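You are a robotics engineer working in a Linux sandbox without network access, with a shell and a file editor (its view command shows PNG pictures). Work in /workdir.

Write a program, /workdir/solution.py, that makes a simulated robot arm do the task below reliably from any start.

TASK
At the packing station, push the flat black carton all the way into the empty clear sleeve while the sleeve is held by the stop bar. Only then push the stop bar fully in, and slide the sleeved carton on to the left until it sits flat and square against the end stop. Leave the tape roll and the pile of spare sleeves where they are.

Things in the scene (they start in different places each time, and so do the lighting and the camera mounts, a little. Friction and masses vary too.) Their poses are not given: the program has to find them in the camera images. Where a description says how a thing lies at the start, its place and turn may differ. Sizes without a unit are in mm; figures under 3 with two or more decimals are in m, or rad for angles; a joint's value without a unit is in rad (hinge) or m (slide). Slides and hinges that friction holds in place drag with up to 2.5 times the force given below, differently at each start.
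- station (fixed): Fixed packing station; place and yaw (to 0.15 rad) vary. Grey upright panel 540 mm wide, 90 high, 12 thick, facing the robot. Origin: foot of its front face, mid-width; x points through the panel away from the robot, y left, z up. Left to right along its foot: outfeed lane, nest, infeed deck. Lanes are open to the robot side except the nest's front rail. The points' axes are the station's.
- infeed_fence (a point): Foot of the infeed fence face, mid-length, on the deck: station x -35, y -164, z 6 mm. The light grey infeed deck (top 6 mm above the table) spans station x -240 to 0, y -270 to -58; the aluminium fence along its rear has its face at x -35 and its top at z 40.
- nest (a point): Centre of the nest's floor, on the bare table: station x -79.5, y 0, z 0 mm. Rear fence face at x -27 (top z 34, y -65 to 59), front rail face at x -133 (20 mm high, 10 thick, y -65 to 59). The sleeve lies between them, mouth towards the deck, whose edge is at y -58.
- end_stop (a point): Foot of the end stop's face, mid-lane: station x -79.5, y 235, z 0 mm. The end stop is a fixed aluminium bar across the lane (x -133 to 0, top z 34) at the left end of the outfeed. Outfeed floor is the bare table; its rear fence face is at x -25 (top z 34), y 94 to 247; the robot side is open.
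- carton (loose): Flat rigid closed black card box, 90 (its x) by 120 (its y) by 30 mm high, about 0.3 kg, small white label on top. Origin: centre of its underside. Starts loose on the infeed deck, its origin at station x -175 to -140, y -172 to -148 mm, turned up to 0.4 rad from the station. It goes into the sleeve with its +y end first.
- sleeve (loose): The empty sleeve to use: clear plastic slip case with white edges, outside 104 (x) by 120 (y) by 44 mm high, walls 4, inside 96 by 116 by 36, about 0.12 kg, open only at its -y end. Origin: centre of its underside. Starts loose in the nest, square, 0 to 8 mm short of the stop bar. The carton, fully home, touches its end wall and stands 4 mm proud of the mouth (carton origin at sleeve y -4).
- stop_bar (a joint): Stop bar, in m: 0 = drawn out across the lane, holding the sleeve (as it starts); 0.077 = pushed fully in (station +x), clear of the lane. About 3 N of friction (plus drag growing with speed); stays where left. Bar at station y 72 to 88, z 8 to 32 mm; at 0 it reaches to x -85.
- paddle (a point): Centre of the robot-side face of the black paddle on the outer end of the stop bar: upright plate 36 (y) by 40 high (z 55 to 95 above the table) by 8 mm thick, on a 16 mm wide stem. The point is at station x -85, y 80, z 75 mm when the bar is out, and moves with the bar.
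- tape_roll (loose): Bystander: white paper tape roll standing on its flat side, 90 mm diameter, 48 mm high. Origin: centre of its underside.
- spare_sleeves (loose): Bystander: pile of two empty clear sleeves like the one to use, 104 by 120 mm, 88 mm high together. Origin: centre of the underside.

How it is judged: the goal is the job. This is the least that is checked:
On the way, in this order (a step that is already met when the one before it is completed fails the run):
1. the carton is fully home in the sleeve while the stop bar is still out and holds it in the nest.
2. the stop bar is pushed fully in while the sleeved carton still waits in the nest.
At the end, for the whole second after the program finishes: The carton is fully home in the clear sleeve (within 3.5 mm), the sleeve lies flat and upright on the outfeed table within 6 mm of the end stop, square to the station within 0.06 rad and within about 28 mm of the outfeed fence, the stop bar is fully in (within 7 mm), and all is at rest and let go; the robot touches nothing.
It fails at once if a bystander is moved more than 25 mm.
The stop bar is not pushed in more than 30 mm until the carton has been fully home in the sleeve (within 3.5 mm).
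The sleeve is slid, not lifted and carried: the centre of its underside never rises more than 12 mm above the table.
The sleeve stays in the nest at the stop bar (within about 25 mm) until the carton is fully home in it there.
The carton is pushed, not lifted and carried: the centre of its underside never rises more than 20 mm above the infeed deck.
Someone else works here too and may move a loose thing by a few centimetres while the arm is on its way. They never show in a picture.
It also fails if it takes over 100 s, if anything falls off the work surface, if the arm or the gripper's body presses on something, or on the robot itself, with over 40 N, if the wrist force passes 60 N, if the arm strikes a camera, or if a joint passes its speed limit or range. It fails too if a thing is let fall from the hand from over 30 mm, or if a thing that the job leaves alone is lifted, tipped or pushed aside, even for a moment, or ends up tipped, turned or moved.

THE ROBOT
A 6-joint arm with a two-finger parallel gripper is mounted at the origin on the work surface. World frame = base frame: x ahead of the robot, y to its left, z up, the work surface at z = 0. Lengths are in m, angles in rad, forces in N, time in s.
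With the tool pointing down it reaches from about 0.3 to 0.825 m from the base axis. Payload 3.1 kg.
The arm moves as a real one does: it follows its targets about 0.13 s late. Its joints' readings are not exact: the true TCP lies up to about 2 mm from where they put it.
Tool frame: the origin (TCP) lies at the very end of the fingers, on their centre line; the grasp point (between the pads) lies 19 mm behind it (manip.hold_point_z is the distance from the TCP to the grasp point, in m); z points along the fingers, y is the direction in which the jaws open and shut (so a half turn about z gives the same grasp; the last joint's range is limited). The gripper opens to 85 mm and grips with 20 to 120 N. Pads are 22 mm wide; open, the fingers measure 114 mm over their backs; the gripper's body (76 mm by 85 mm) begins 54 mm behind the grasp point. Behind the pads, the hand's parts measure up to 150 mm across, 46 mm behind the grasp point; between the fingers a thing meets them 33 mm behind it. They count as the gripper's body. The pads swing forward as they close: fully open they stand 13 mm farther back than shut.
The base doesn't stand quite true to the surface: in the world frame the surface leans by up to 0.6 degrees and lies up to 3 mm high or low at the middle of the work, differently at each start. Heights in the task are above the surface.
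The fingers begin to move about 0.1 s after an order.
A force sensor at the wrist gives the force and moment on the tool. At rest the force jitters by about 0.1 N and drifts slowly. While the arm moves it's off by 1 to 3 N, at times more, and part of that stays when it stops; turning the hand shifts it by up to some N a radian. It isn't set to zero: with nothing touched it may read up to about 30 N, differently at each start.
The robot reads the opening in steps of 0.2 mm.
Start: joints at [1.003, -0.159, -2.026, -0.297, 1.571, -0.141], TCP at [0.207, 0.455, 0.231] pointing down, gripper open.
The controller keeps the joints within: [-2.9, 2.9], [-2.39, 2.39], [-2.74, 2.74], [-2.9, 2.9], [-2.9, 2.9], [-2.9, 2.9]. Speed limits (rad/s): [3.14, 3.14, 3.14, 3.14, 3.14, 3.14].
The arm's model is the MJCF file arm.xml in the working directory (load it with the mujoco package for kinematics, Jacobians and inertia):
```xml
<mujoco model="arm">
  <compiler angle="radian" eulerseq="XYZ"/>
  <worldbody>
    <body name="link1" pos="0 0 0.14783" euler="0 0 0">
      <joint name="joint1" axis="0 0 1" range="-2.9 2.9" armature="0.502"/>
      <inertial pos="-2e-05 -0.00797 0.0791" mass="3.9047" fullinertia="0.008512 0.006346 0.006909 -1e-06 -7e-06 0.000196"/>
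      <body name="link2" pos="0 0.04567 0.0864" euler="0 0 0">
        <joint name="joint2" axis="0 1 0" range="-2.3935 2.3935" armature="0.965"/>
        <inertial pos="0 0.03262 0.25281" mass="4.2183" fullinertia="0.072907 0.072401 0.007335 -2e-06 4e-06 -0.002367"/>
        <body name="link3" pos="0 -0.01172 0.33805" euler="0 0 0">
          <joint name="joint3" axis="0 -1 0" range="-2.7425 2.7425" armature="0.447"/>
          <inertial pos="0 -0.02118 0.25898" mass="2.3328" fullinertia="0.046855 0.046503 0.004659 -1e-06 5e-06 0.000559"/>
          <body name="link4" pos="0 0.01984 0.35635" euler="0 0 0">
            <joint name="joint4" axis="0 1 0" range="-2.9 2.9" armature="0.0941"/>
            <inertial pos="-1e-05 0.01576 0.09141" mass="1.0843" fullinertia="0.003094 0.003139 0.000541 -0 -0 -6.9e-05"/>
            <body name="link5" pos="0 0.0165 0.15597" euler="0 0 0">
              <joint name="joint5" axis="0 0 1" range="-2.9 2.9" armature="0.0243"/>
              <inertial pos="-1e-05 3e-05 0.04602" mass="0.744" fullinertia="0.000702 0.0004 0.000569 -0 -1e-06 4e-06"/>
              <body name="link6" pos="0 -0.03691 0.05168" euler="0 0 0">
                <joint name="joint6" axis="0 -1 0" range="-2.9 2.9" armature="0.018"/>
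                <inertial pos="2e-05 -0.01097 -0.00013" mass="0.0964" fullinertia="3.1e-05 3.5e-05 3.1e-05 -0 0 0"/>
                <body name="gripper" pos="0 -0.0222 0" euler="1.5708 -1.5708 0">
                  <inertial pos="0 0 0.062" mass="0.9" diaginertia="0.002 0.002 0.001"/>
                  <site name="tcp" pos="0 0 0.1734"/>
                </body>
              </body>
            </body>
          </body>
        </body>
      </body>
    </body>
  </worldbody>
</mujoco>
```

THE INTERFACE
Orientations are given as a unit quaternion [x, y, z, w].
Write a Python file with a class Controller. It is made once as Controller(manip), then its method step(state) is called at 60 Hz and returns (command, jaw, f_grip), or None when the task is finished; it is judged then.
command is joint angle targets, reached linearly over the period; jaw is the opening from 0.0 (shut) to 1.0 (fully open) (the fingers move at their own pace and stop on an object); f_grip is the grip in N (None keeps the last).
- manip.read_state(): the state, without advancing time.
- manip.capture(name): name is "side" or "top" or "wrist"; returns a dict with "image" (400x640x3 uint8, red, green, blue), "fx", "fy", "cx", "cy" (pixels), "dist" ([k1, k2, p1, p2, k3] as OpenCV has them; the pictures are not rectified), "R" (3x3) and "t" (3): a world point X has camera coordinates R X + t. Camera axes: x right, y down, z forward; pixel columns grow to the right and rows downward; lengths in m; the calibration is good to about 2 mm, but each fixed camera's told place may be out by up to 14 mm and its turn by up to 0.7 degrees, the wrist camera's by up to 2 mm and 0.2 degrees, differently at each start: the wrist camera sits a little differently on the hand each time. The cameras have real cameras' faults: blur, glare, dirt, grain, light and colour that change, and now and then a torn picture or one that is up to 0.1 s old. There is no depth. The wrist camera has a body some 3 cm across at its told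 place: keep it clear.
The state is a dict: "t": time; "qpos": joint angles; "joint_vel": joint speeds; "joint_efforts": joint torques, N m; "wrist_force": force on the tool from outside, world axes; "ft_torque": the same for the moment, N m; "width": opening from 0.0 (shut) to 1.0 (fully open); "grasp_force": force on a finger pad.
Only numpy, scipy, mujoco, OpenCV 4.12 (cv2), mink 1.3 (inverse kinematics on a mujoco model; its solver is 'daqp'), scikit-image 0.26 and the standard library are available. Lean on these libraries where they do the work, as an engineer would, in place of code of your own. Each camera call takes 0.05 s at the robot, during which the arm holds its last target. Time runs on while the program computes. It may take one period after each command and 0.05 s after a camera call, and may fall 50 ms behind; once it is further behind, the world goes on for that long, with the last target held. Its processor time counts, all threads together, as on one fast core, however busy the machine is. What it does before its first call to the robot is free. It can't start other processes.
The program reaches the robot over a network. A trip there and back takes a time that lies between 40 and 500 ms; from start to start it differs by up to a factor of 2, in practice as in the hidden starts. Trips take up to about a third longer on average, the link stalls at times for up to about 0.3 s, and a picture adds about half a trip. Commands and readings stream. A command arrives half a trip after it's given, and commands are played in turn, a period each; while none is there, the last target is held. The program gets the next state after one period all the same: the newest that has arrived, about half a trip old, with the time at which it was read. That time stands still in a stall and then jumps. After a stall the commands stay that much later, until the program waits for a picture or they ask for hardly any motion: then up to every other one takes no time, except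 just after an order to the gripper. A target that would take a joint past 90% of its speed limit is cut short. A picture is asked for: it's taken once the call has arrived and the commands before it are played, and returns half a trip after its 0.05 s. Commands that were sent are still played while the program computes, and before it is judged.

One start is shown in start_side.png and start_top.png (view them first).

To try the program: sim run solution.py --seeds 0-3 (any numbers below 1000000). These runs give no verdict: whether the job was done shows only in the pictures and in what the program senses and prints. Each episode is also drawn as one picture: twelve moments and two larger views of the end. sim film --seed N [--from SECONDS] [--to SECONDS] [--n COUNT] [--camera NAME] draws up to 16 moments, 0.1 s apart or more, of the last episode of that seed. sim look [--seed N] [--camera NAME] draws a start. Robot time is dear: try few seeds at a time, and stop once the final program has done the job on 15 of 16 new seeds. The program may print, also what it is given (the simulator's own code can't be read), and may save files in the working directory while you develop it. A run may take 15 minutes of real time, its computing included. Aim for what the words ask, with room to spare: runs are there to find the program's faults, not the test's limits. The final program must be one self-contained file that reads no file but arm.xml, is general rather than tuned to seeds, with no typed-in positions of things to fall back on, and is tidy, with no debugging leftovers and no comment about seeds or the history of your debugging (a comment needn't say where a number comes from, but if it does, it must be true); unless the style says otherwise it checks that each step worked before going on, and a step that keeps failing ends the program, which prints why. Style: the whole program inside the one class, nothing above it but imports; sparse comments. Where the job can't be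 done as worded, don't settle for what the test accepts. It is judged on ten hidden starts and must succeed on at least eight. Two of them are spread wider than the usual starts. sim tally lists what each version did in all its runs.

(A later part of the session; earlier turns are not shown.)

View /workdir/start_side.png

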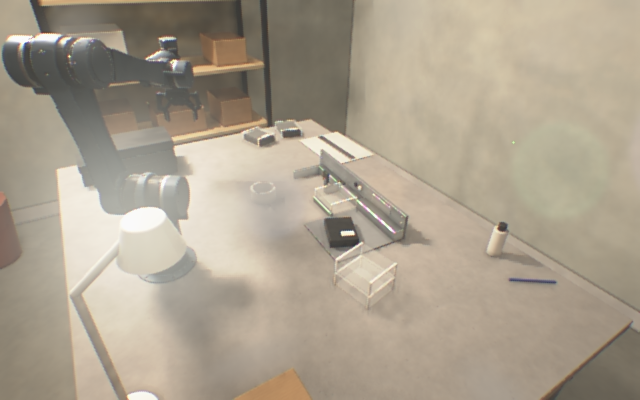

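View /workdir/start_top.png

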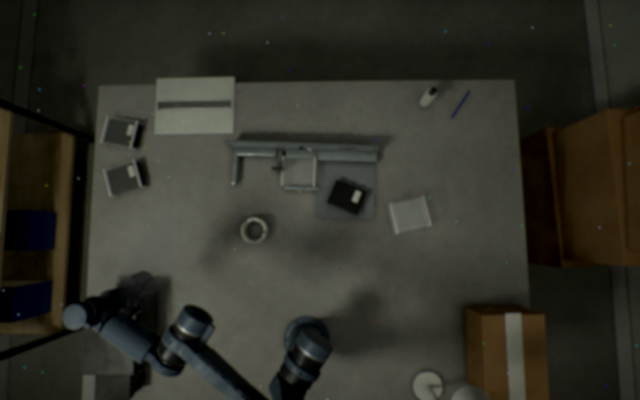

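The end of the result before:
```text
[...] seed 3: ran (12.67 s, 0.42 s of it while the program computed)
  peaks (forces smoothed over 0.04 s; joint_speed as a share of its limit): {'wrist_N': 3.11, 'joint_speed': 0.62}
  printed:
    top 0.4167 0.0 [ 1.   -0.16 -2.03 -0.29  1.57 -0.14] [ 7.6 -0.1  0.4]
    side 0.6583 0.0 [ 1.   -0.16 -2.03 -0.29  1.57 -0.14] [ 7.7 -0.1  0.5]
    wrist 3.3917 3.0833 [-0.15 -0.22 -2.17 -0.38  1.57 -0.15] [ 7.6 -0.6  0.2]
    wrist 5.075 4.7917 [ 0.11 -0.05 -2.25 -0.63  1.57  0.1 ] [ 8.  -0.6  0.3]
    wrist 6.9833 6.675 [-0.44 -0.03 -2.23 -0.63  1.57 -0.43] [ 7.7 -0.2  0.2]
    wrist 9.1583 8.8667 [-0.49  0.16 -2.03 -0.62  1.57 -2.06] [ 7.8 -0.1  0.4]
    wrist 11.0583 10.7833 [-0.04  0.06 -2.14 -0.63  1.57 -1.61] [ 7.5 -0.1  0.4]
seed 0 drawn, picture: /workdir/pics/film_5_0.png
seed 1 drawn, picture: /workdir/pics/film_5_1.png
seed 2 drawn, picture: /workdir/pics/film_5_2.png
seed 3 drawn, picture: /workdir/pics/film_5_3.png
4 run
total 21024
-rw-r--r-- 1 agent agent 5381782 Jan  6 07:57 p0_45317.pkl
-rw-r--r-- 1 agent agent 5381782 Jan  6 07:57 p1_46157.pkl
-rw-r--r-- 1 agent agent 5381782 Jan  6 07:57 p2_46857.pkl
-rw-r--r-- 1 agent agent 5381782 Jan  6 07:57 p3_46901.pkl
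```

```bash
cd /workdir; python -c "
import cv2,numpy as np,pickle,glob
for k,f in enumerate(sorted(glob.glob('data/p*.pkl'))):
    S=pickle.load(open(f,'rb'))
    I=[c['image'][...,::-1] for c in S if c['name']!='side']
    cv2.imwrite(f'm{k}.png',cv2.resize(np.vstack([np.hstack(I[k:k+2]) for k in (0,2,4)]),None,fx=1.4,fy=1.4,interpolation=cv2.INTER_CUBIC))
    print(S[0]['fx'],S[2]['fx'],S[2]['fy'],S[2]['dist'])"
```

View /workdir/m0.png

View /workdir/m1.png

View /workdir/m2.png

View /workdir/m3.png

```text
334.8571428571429 278.11111111111114 282.05555555555554 [-0.0428 -0.001   0.      0.      0.    ]
334.8571428571429 278.11111111111114 282.05555555555554 [-0.0428 -0.001   0.      0.      0.    ]
334.8571428571429 278.11111111111114 282.05555555555554 [-0.0428 -0.001   0.      0.      0.    ]
334.8571428571429 278.11111111111114 282.05555555555554 [-0.0428 -0.001   0.      0.      0.    ]
```

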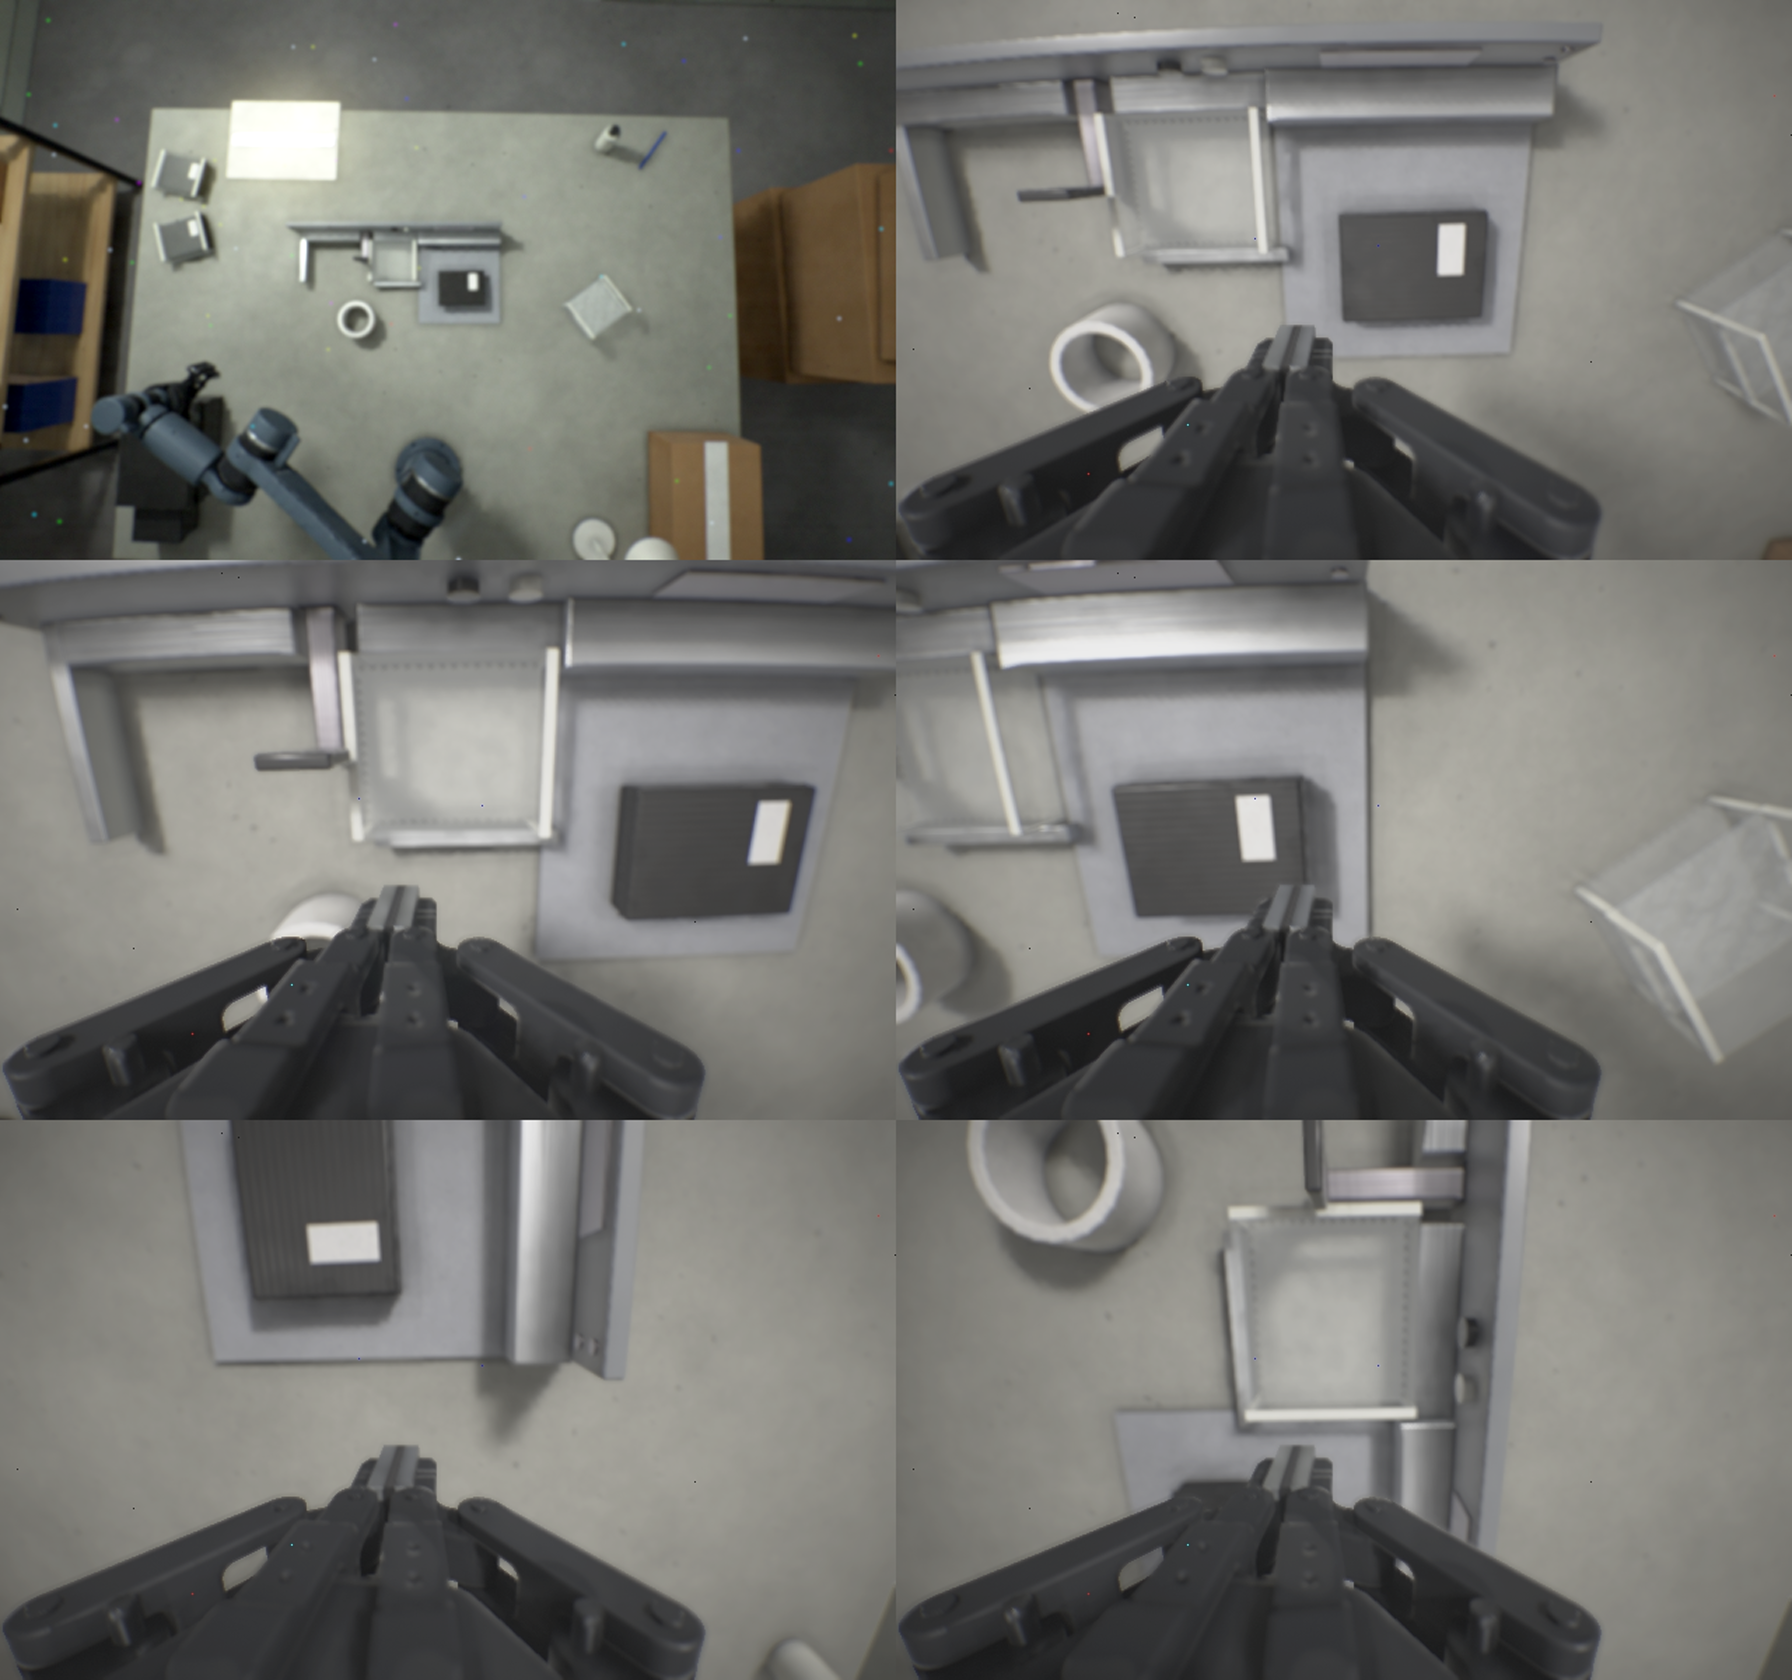

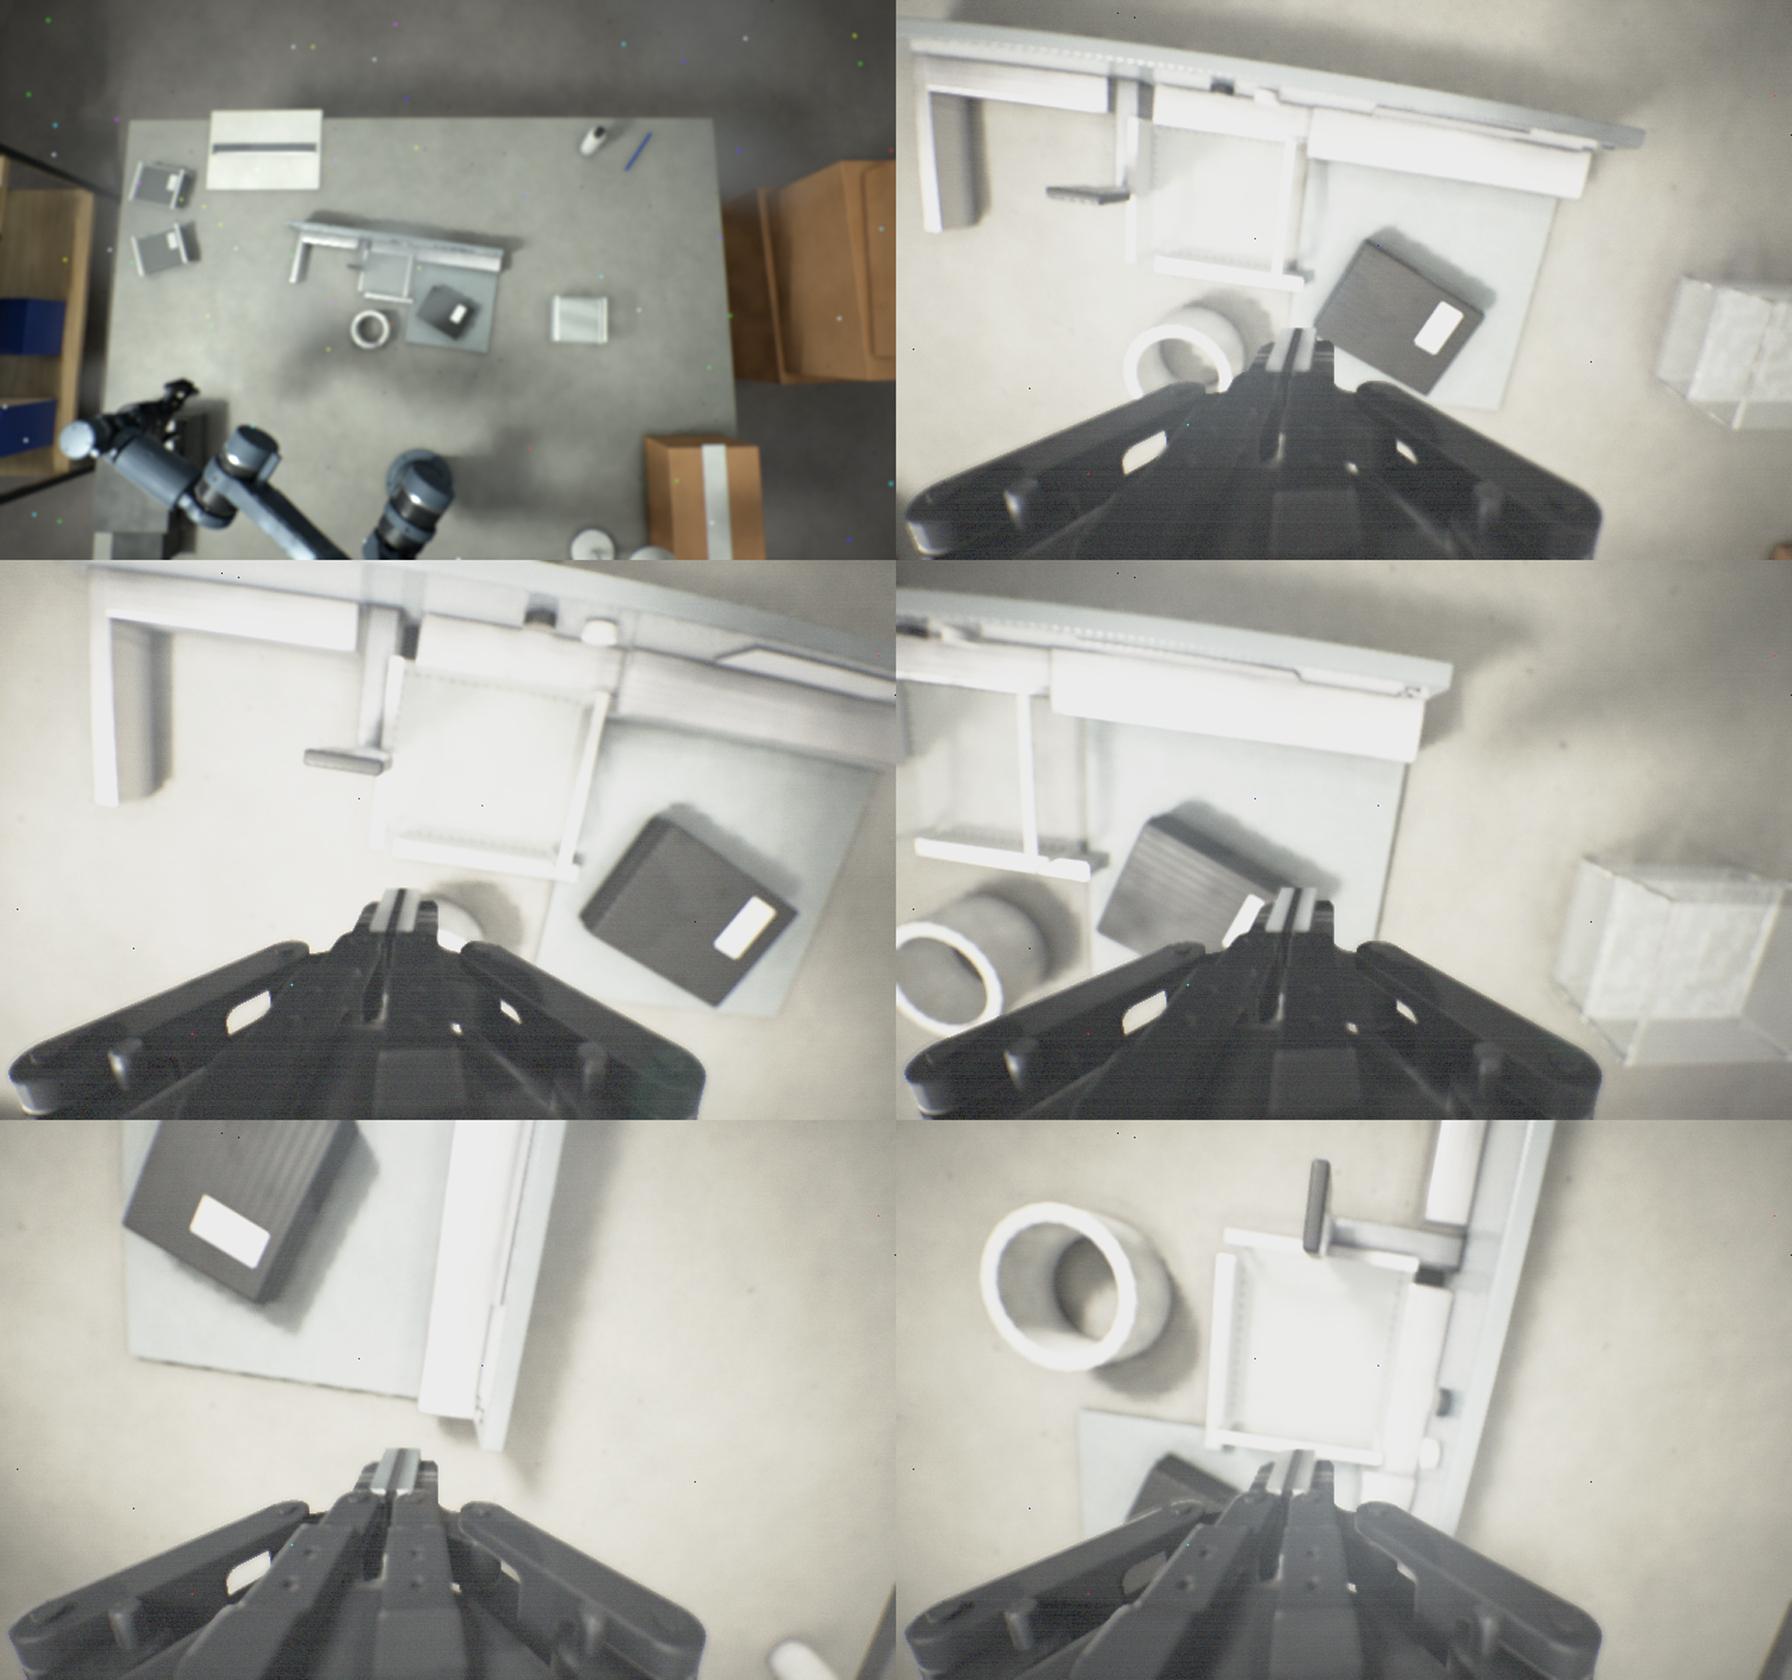

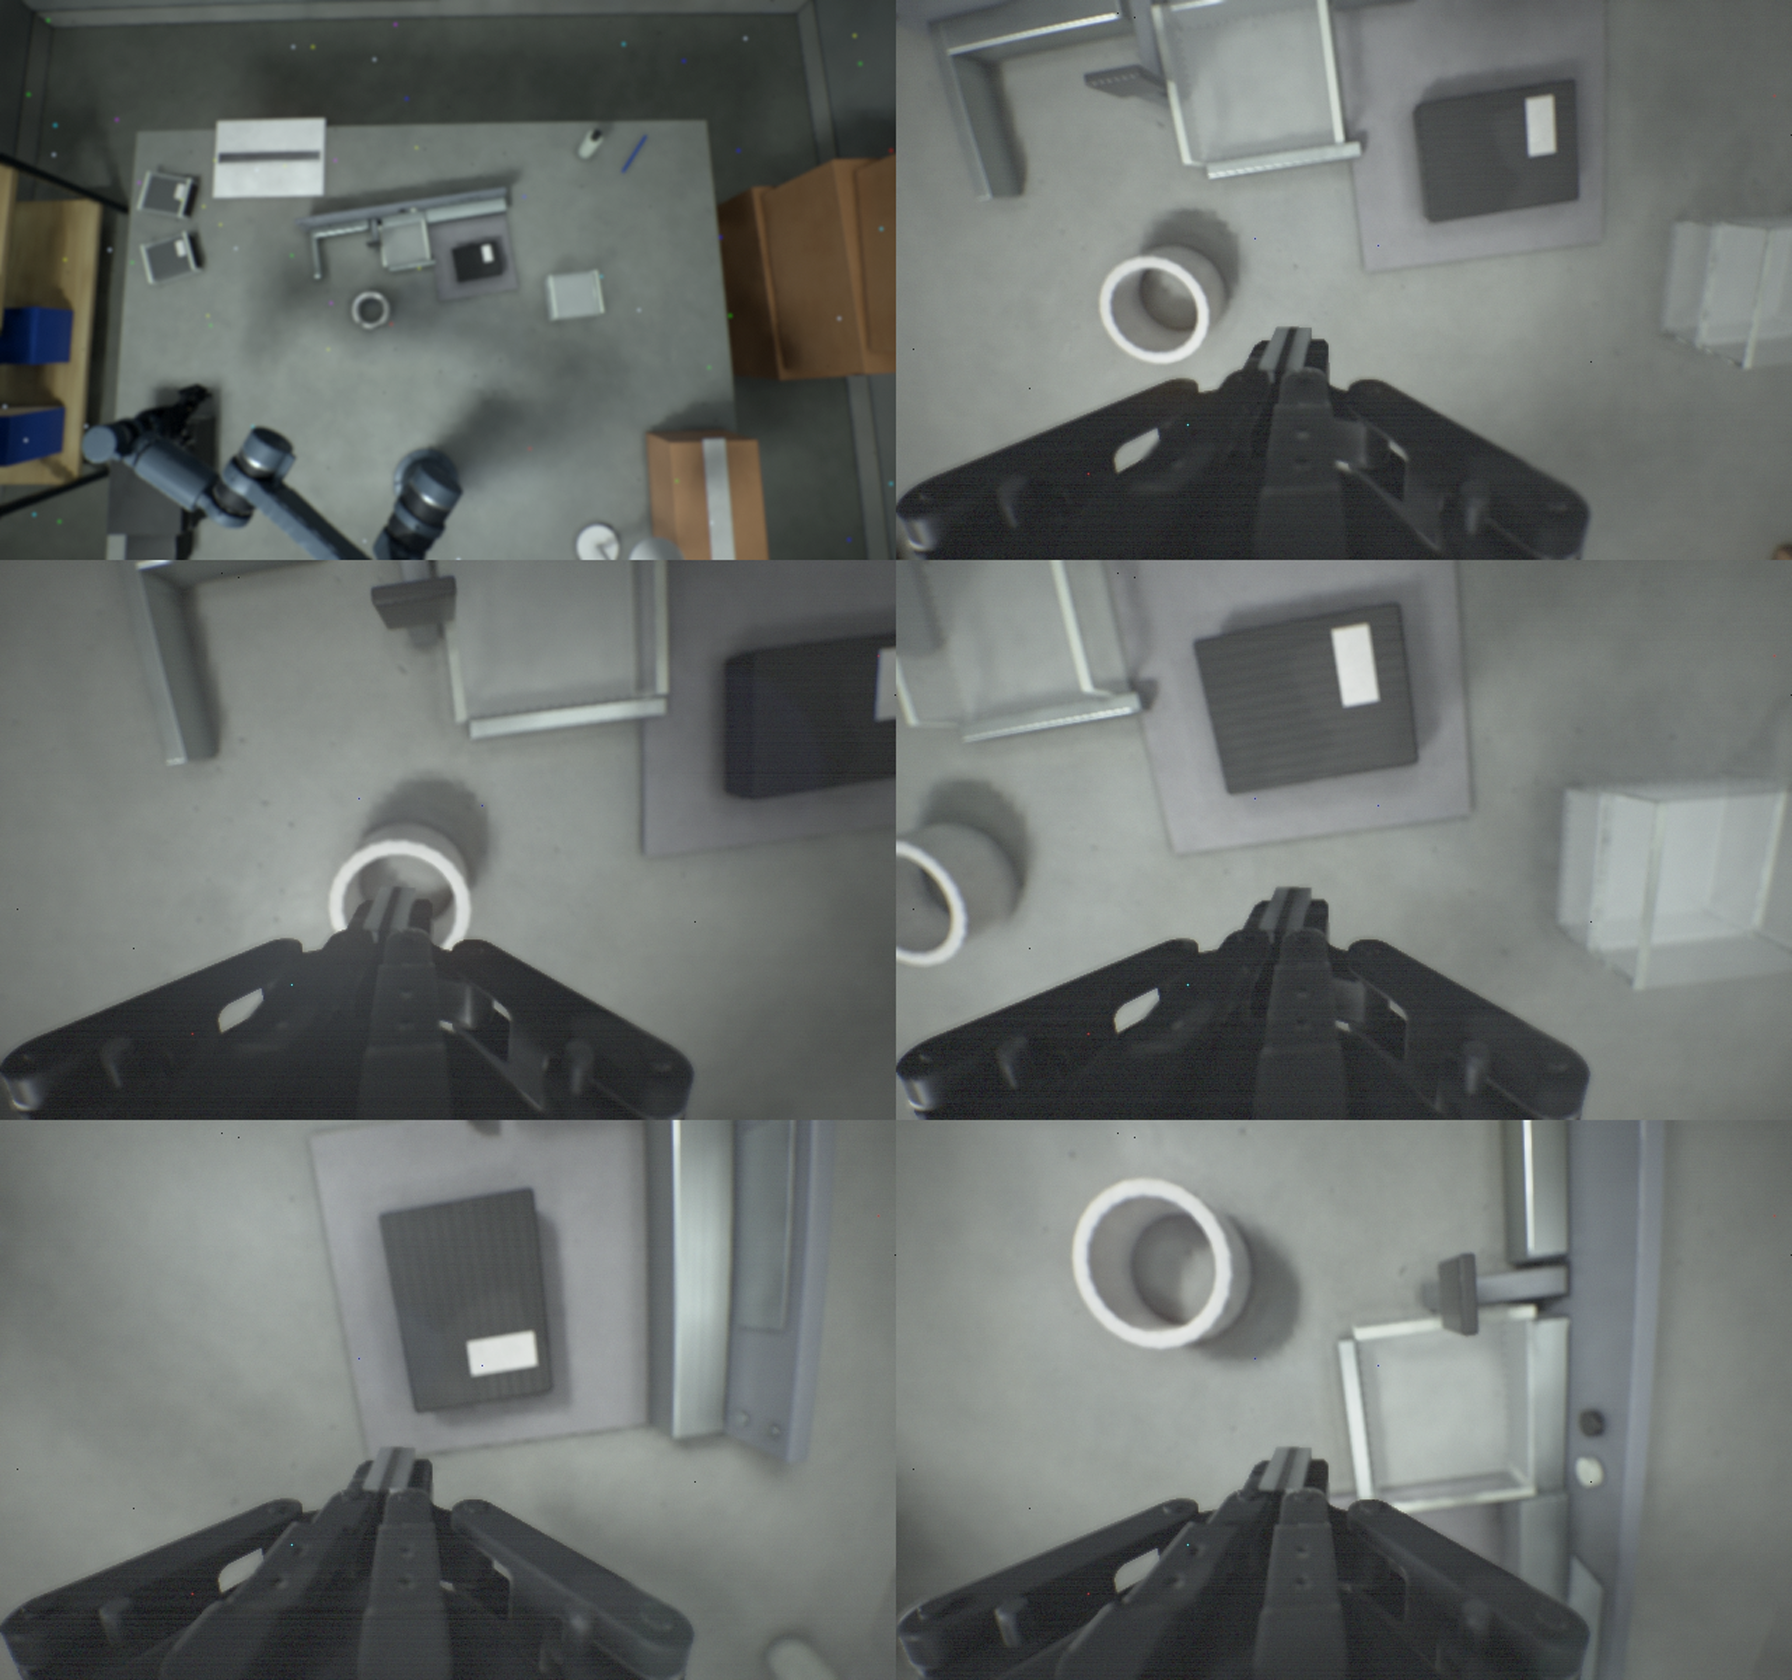

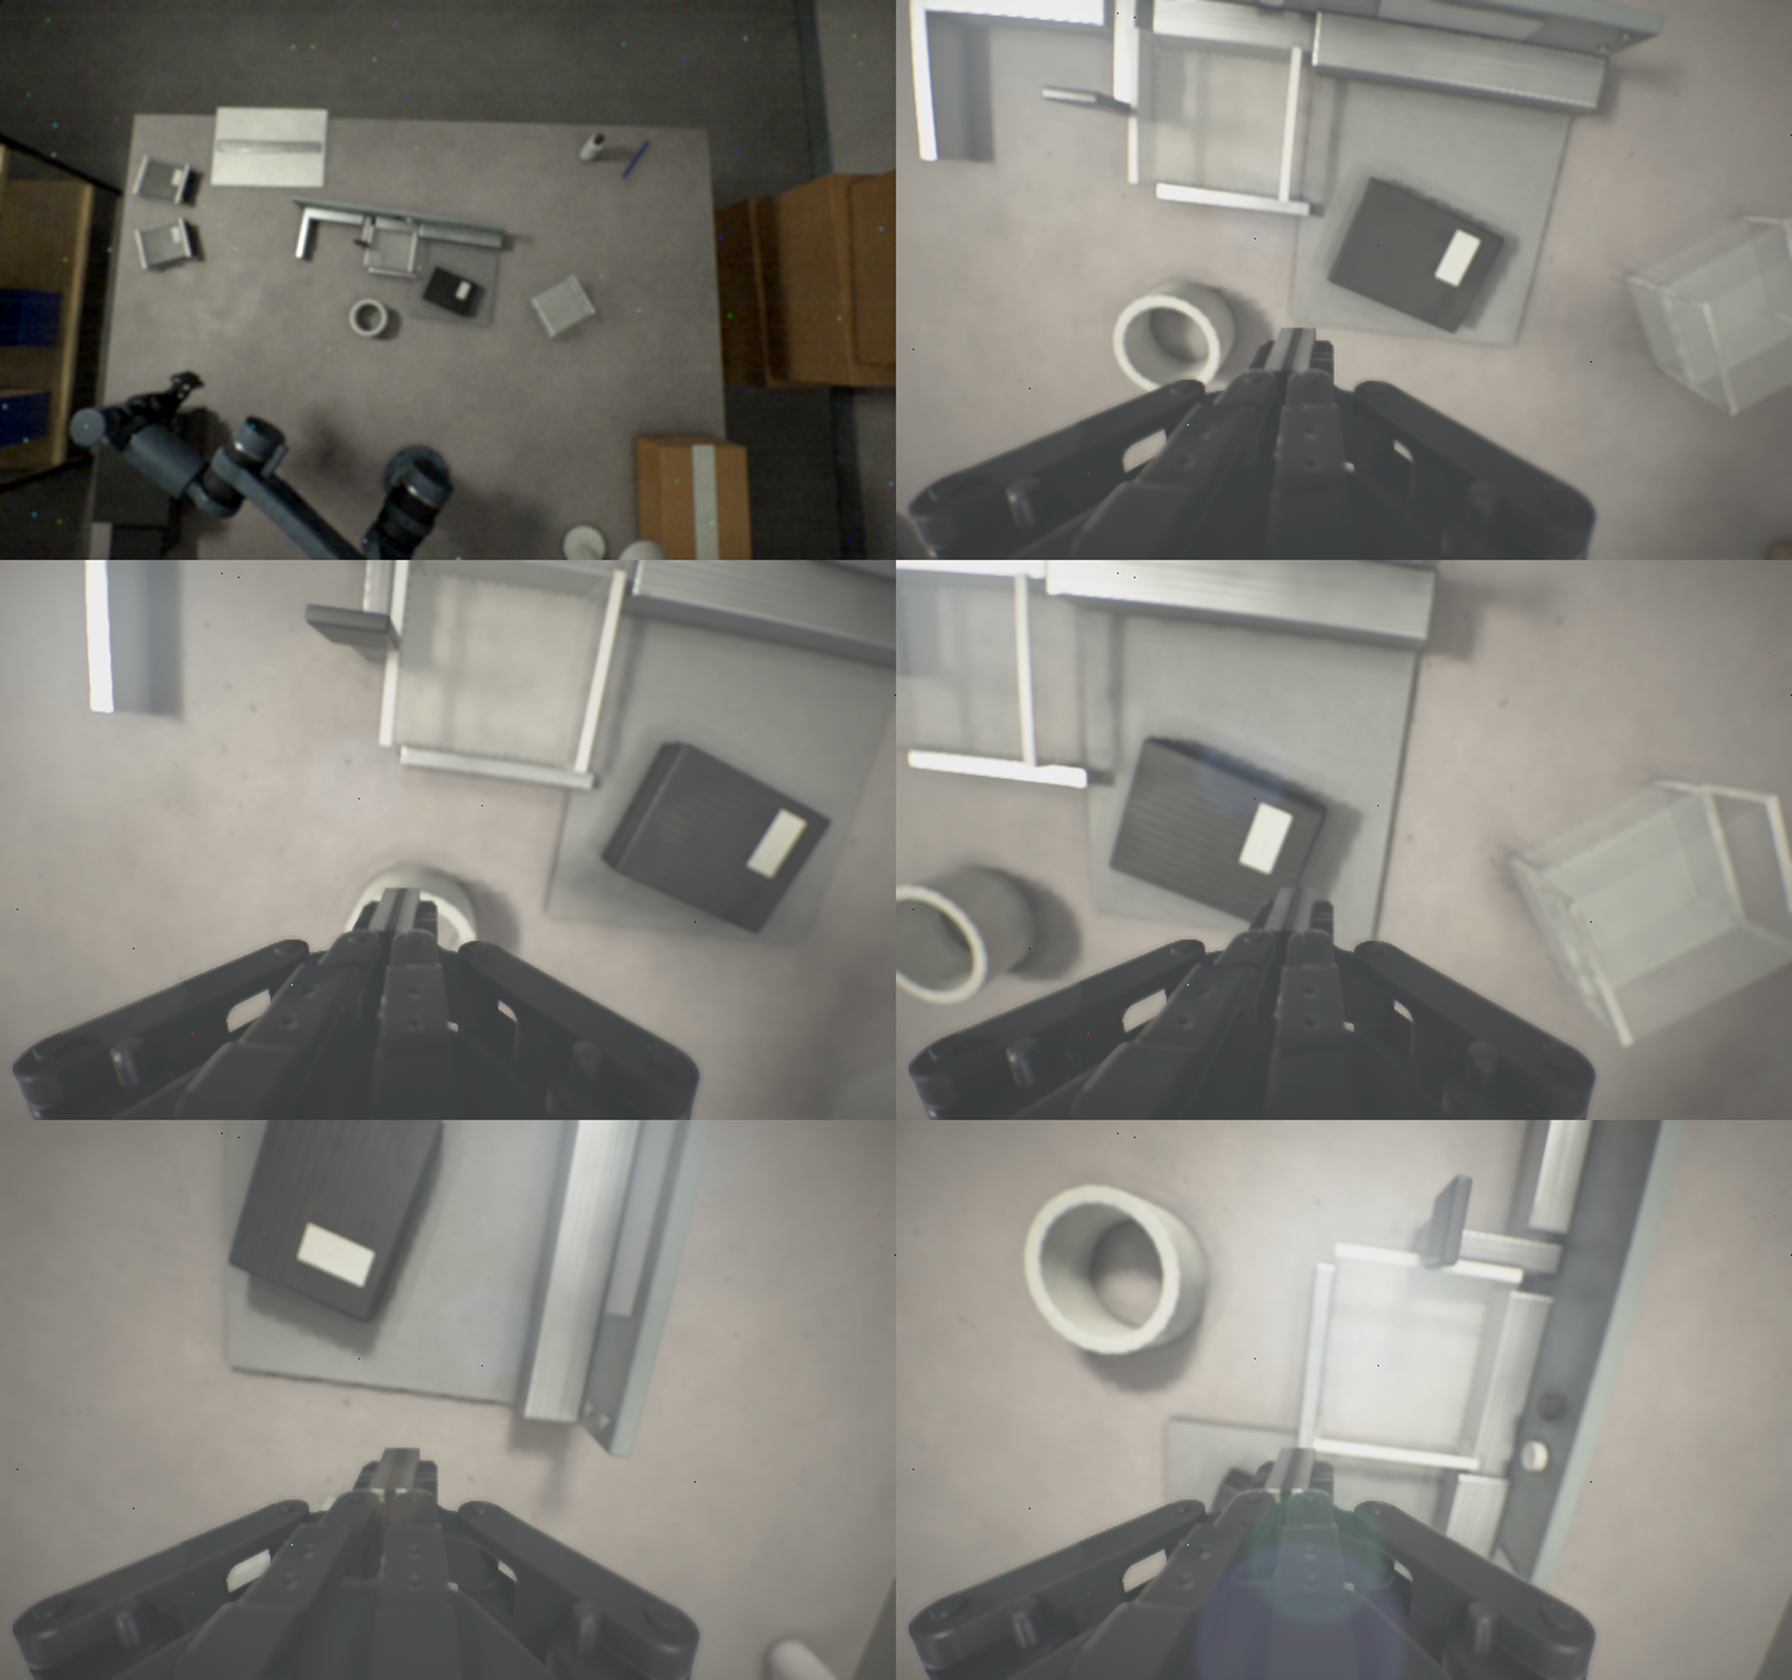

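```bash
cd /workdir; cat > vis.py <<'E'
import cv2
import numpy as np
from scipy.optimize import least_squares
from scipy.spatial.transform import Rotation


class Vis:
    STATION = [
        (0, 12, -270, 270, 0, 90),
        (-240, 0, -270, -58, 0, 6),
        (-35, 0, -270, -58, 6, 40),
        (-27, 0, -65, 59, 0, 34),
        (-143, -133, -65, 59, 0, 20),
        (-133, 0, 235, 247, 0, 34),
        (-25, 0, 94, 247, 0, 34),
        (-85, 0, 72, 88, 8, 32),
        (-85, -77, 62, 98, 55, 95),
    ]
    CARTON = (-45, 45, -60, 60, 0, 30)
    LABEL = (-8, 35, -46, -24, 30, 30)
    FINGER_ROW = 226

    def prepare(self, shot, rows):
        K = np.array([[shot["fx"], 0, shot["cx"]], [0, shot["fy"], shot["cy"]], [0, 0, 1]])
        image = cv2.undistort(cv2.medianBlur(shot["image"], 3), K, np.asarray(shot["dist"], float))
        image = np.log(cv2.GaussianBlur(image.astype(np.float32), (0, 0), 0.7) + 30)
        R, t = np.asarray(shot["R"]), 1000 * np.asarray(shot["t"])
        P = K @ np.column_stack([R, t])
        return {"image": image[:rows], "P": P, "eye": -R.T @ t}

    @staticmethod
    def frame(x, y, yaw, z=0.0, roll=0.0, pitch=0.0):
        T = np.eye(4)
        T[:3, :3] = Rotation.from_euler("ZYX", [yaw, pitch, roll]).as_matrix()
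        T[:3, 3] = x, y, z
        return T

    @staticmethod
    def project(P, points):
        h = points @ P[:, :3].T + P[:, 3]
        return h[..., :2] / h[..., 2:]

    @staticmethod
    def box_edges(box, eye, outline, piece=14):
        """Rows of (midpoint, half piece, outward direction) along a box's level edges."""
        rows = []
        for axis in (0, 1):
            along = 1 - axis
            lo, hi = box[2 * along:2 * along + 2]
            count = max(1, round((hi - lo) / piece))
            for side, sign in enumerate((-1, 1)):
                face = box[2 * axis + side]
                facing = sign * (eye[axis] - face) > 0
                heights = [box[5]] if not facing else [box[4]] if outline else box[4:]
                for z in heights:
                    row = np.zeros((count, 9))
                    row[:, axis], row[:, 2] = face, z
                    row[:, along] = lo + (np.arange(count) + 0.5) * (hi - lo) / count
                    row[:, 3 + along] = 0.4 * (hi - lo) / count
                    row[:, 6 + axis] = sign
                    rows.append(row)
        return np.vstack(rows)

    def station_edges(self, eye):
        edges = np.vstack([self.box_edges(b, eye, False) for b in self.STATION])
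        start = edges[:, :3] + 0.3 * edges[:, 6:] + (0, 0, 0.3)
        ray = eye - start + 1e-9
        seen = np.ones(len(edges), bool)
        for box in self.STATION:
            a, b = (np.array(box[::2]) - start) / ray, (np.array(box[1::2]) - start) / ray
            seen &= np.maximum(np.minimum(a, b).max(1), 0) > np.maximum(a, b).min(1)
        edges[:, 6:] = 0
        return edges[seen]

    def carton_edges(self, eye):
        label = self.box_edges(self.LABEL, eye, True, 8)
        label[:, 6:] *= -1
        return np.vstack([self.box_edges(self.CARTON, eye, True), label])

    def edges_in_view(self, view, model, T):
        """Edge pieces of a model at pose T, their image normals, and whether the normal points to the bright side."""
        edges = model(np.linalg.solve(T, np.append(view["eye"], 1))[:3])
        P = view["P"] @ T
        mid = self.project(P, edges[:, :3])
        half = self.project(P, edges[:, :3] + edges[:, 3:6]) - mid
        normal = half[:, ::-1] * (1, -1) / np.linalg.norm(half, axis=1, keepdims=True)
        bright = np.sum((self.project(P, edges[:, :3] + edges[:, 6:]) - mid) * normal, 1)
        normal[bright < 0] *= -1
        return edges[:, :3], mid, half, normal, edges[:, 6:].any()

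    def search(self, views, model, base, pose, span, step, blur):
        """Best (x, y, yaw) on a grid about pose, by the agreement of model edges with image gradients."""
        dx, dy = (np.arange(-s, s + 1, step, dtype=np.float32) for s in span[:2])
        shifts = np.stack(np.meshgrid(dx, dy), -1).reshape(-1, 2)
        yaws = pose[2] + np.arange(-span[2], span[2] + 1e-6, span[3])
        score = np.zeros((len(yaws), len(shifts)))
        for view in views:
            grey = cv2.GaussianBlur(view["image"].mean(2), (0, 0), blur)
            grad = np.dstack(np.gradient(grey)[::-1]) * blur
            grad /= np.linalg.norm(grad, axis=2, keepdims=True) + 0.03
            moved = (shifts @ (view["P"] @ base)[:, :2].T).astype(np.float32)
            for i, yaw in enumerate(yaws):
                T = base @ self.frame(pose[0], pose[1], yaw, *pose[3:])
                points, _, _, normal, signed = self.edges_in_view(view, model, T)
                P = view["P"] @ T
                h = (points @ P[:, :3].T + P[:, 3]).astype(np.float32)
                u, v, w = (h[:, k, None] + moved[:, k] for k in range(3))
                g = cv2.remap(grad, u / w, v / w, cv2.INTER_NEAREST)
                nx, ny = normal.astype(np.float32).T[:, :, None]
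                across, along = g[..., 0] * nx + g[..., 1] * ny, g[..., 0] * ny - g[..., 1] * nx
                score[i] += ((across if signed else np.abs(across)) - np.abs(along)).sum(0)
        i, j = np.unravel_index(score.argmax(), score.shape)
        self.dbg = score.max(), np.sort(score.max(0)[np.linalg.norm(shifts - shifts[j], axis=1) > 20])[-1:]
        return np.array([*(pose[:2] + shifts[j]), yaws[i], *pose[3:]])

    def match(self, view, model, T, reach):
        """For each edge piece in the picture, the nearby image edge: model point, pixel, normal, weight."""
        points, mid, half, normal, signed = self.edges_in_view(view, model, T)
        offsets = np.arange(-reach - 1, reach + 1.01, 0.5)
        uv = (mid[:, None, None] + offsets[:, None, None] * normal[:, None, None]
              + np.linspace(-1, 1, 7)[:, None] * half[:, None, None]).astype(np.float32)
        size = np.array(view["image"].shape[1::-1])
        inside = ((uv > 1) & (uv < size - 2)).all((1, 2, 3))
        strips = cv2.remap(view["image"], uv.reshape(len(uv), -1, 2), None, cv2.INTER_LINEAR)
        slope = 2 * np.gradient(strips.reshape(len(uv), -1, 7, 3).mean(2), axis=1)
        strength = slope.mean(2) if signed else np.linalg.norm(slope, axis=2) / 3 ** 0.5
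        left, centre, right = strength[:, :-2], strength[:, 1:-1], strength[:, 2:]
        peaks = centre * ((centre >= left) & (centre > right))
        k = np.argmax(peaks * np.exp(-(offsets[1:-1] / reach) ** 2), axis=1)
        a, b, c, peak = (s[np.arange(len(k)), k] for s in (left, centre, right, peaks))
        found = offsets[k + 1] + 0.25 * (c - a) / np.maximum(2 * b - a - c, 1e-6)
        weight = np.where(peak > 0.004, peak / (np.abs(peak) + 0.02), 0)
        pixel = mid + np.where(weight > 0, found, 0)[:, None] * normal
        return points[inside], pixel[inside], normal[inside], weight[inside]

    def refine(self, views, model, base, pose, sigma):
        """Least-squares pose from the edges, and the number and share of pieces that agree with it."""
        sigma = np.array(sigma)
        free, prior = len(sigma), pose.copy()

        def misses(x):
            T = base @ self.frame(*x, *prior[free:])
            return np.concatenate([np.sum((self.project(v["P"] @ T, p) - uv) * n, 1)
                                   for v, (p, uv, n, _) in zip(views, matches)])

        for reach in (6, 4, 3, 2.5):
            matches = [self.match(v, model, base @ self.frame(*pose), reach) for v in views]
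            weight = np.concatenate([m[3] for m in matches])
            fit = least_squares(lambda x: np.append(misses(x) * weight, (x - prior[:free]) / sigma),
                                pose[:free], loss="soft_l1", f_scale=0.4, x_scale=sigma, max_nfev=12)
            pose = np.append(fit.x, prior[free:])
        agree = (np.abs(misses(fit.x)) < 1.5) & (weight > 0)
        self.matches = matches
        return pose, agree.sum(), agree.sum() / max(len(agree), 1)
E
cat > t1.py <<'E'
import pickle,glob,time,cv2,numpy as np
from vis import Vis
np.set_printoptions(precision=3,suppress=True)
V=Vis();I=np.eye(4)
def draw(v,items,sc=2):
    im=np.clip(np.exp(v['image'])-30,0,255).astype(np.uint8)[...,::-1]
    im=cv2.resize(im,None,fx=sc,fy=sc,interpolation=cv2.INTER_CUBIC)
    for model,T,col in items:
        p,mid,half,n,_=V.edges_in_view(v,model,T)
        for m,h in zip(mid,half):
            a=((m-h*.5+.5)*sc-.5)*16;b=((m+h*.5+.5)*sc-.5)*16
            cv2.line(im,tuple(a.astype(int).tolist()),tuple(b.astype(int).tolist()),col,1,cv2.LINE_AA,4)
    return im
if __name__=='__main__':
  out=[]
  for k,f in enumerate(sorted(glob.glob('data/p*.pkl'))):
    S=pickle.load(open(f,'rb'))
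    t=time.time()
    top=V.prepare(S[0],400)
    p=V.search([top],V.station_edges,I,np.array([620,0,0,0,0,0.]),(240,300,.32,.04),6,1.2)
    print('top',p,V.dbg,time.time()-t)
    W=[V.prepare(s,226) for s in S[2:]]
    t=time.time()
    p=V.search(W[:3],V.station_edges,I,p,(36,36,.06,.015),3,1.8)
    print('wr',p,V.dbg,time.time()-t)
    for sub in (W[:1],W[1:3],W[3:],W):
        t=time.time()
        q,n,s=V.refine(sub,V.station_edges,I,p,(20,20,.1,3,.006,.006));print(q,n,s,time.time()-t)
    B=V.frame(*q)
    for w in W[:4]:
        t=time.time()
        c=V.search([w],V.carton_edges,B,np.array([-140,-160,0,6,0,0.]),(90,70,.72,.06),3,2);d=V.dbg
        c,n,s=V.refine([w],V.carton_edges,B,c,(20,20,.3));print('  carton',c[:3],n,s,d,time.time()-t)
        if w is W[0]: c0=c
    out.append(np.vstack([draw(w,[(V.station_edges,B,(0,0,255)),(V.carton_edges,B@V.frame(*c0),(0,255,0))],3) for w in W[:3]]))
    cv2.imwrite(f'm{k}.png',out[-1])
E
python t1.py
```

```text
top [608.    90.     0.04   0.     0.     0.  ] (np.float64(131.2694091796875), array([115.544])) 5.025060415267944
wr [608.     99.      0.025   0.      0.      0.   ] (np.float64(221.5143928527832), array([185.525])) 0.09133124351501465
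[607.627  98.02    0.021   1.623   0.013  -0.002] 150 0.6944444444444444 0.029891014099121094
[608.104  98.309   0.023   0.707   0.004  -0.01 ] 183 0.6777777777777778 0.03755378723144531
[606.903  97.769   0.026   1.318   0.005  -0.004] 151 0.8206521739130435 0.042646169662475586
[607.665  97.871   0.023   1.369   0.007  -0.006] 447 0.6651785714285714 0.08522629737854004
  carton [-150.665 -164.648    0.055] 22 0.6285714285714286 (np.float64(25.217966079711914), array([9.046])) 0.049484968185424805
  carton [-152.592 -164.524    0.005] 22 0.7586206896551724 (np.float64(23.427637100219727), array([7.551])) 0.04958677291870117
  carton [-149.483 -163.912    0.04 ] 21 0.65625 (np.float64(20.118324279785156), array([7.297])) 0.04826474189758301
  carton [-149.375 -164.193    0.018] 22 0.6285714285714286 (np.float64(18.787425994873047), array([13.798])) 0.04694986343383789
top [608.    66.    -0.16   0.     0.     0.  ] (np.float64(115.07257843017578), array([96.908])) 0.6167597770690918
wr [593.     63.     -0.145   0.      0.      0.   ] (np.float64(181.8450584411621), array([133.346])) 0.1587204933166504
[592.102  61.783  -0.146   4.307   0.01   -0.008] 178 0.7946428571428571 0.03548765182495117
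[591.826  61.876  -0.145   3.276   0.008  -0.001] 179 0.6462093862815884 0.057065725326538086
[592.338  60.004  -0.146   3.13    0.002   0.006] 129 0.7724550898203593 0.05751848220825195
[591.706  61.32   -0.145   4.132   0.01    0.001] 423 0.6322869955156951 0.0906534194946289
  carton [-158.31  -149.515   -0.417] 14 1.0 (np.float64(11.197957992553711), array([4.257])) 0.0490574836730957
  carton [-143.866 -158.346   -0.371] 9 0.9 (np.float64(6.440099239349365), array([4.476])) 0.049401283264160156
  carton [ -81.498 -218.819    0.002] 14 0.4117647058823529 (np.float64(7.54268217086792), array([6.922])) 0.048349618911743164
  carton [-154.221 -145.943   -0.365] 24 0.7272727272727273 (np.float64(21.375213623046875), array([7.245])) 0.04751992225646973
top [674.    66.     0.16   0.     0.     0.  ] (np.float64(112.55679321289062), array([96.464])) 2.093571662902832
wr [683.    51.     0.13   0.     0.     0.  ] (np.float64(131.13518905639648), array([74.557])) 0.12383770942687988
[682.681  52.618   0.134  -0.866  -0.001   0.001] 124 0.7898089171974523 0.03385734558105469
[682.977  51.554   0.132  -0.817   0.001  -0.   ] 126 0.782608695652174 0.03899359703063965
[681.94   48.263   0.134  -1.335  -0.002   0.004] 122 0.8905109489051095 0.04154634475708008
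[682.457  51.775   0.133  -2.027   0.001   0.005] 345 0.75 0.09052467346191406
  carton [-154.861 -167.805    0.037] 33 0.717391304347826 (np.float64(30.80128288269043), array([9.22])) 0.053217411041259766
  carton [-155.372 -165.658    0.039] 14 0.8235294117647058 (np.float64(11.63275146484375), array([9.011])) 0.052335262298583984
  carton [-154.34  -166.592    0.04 ] 32 0.6956521739130435 (np.float64(25.957796096801758), array([7.985])) 0.05428028106689453
  carton [-155.814 -174.929    0.033] 33 0.717391304347826 (np.float64(27.403207778930664), array([6.915])) 0.05356454849243164
top [662.    60.    -0.16   0.     0.     0.  ] (np.float64(106.70148468017578), array([102.665])) 1.4296178817749023
wr [653.    60.    -0.13   0.     0.     0.  ] (np.float64(174.88745880126953), array([131.121])) 0.10816073417663574
[652.309  58.284  -0.127   0.111   0.013   0.016] 144 0.9290322580645162 0.032512664794921875
[652.021  58.79   -0.122  -1.399   0.011   0.023] 164 0.7922705314009661 0.05476784706115723
[653.658  57.59   -0.125   0.7     0.001   0.008] 130 0.7558139534883721 0.0471646785736084
[652.44   58.061  -0.125   0.464   0.009   0.016] 393 0.7401129943502824 0.09699225425720215
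  carton [-162.505 -150.989   -0.285] 28 0.7 (np.float64(25.538570404052734), array([7.064])) 0.0531773567199707
  carton [-166.015 -150.457   -0.278] 18 0.6206896551724138 (np.float64(21.03077507019043), array([5.815])) 0.0508122444152832
  carton [-158.995 -151.946   -0.281] 18 0.5294117647058824 (np.float64(16.336732864379883), array([7.874])) 0.07010316848754883
  carton [-160.855 -152.604   -0.257] 23 0.6388888888888888 (np.float64(20.698749542236328), array([11.171])) 0.06423377990722656
```

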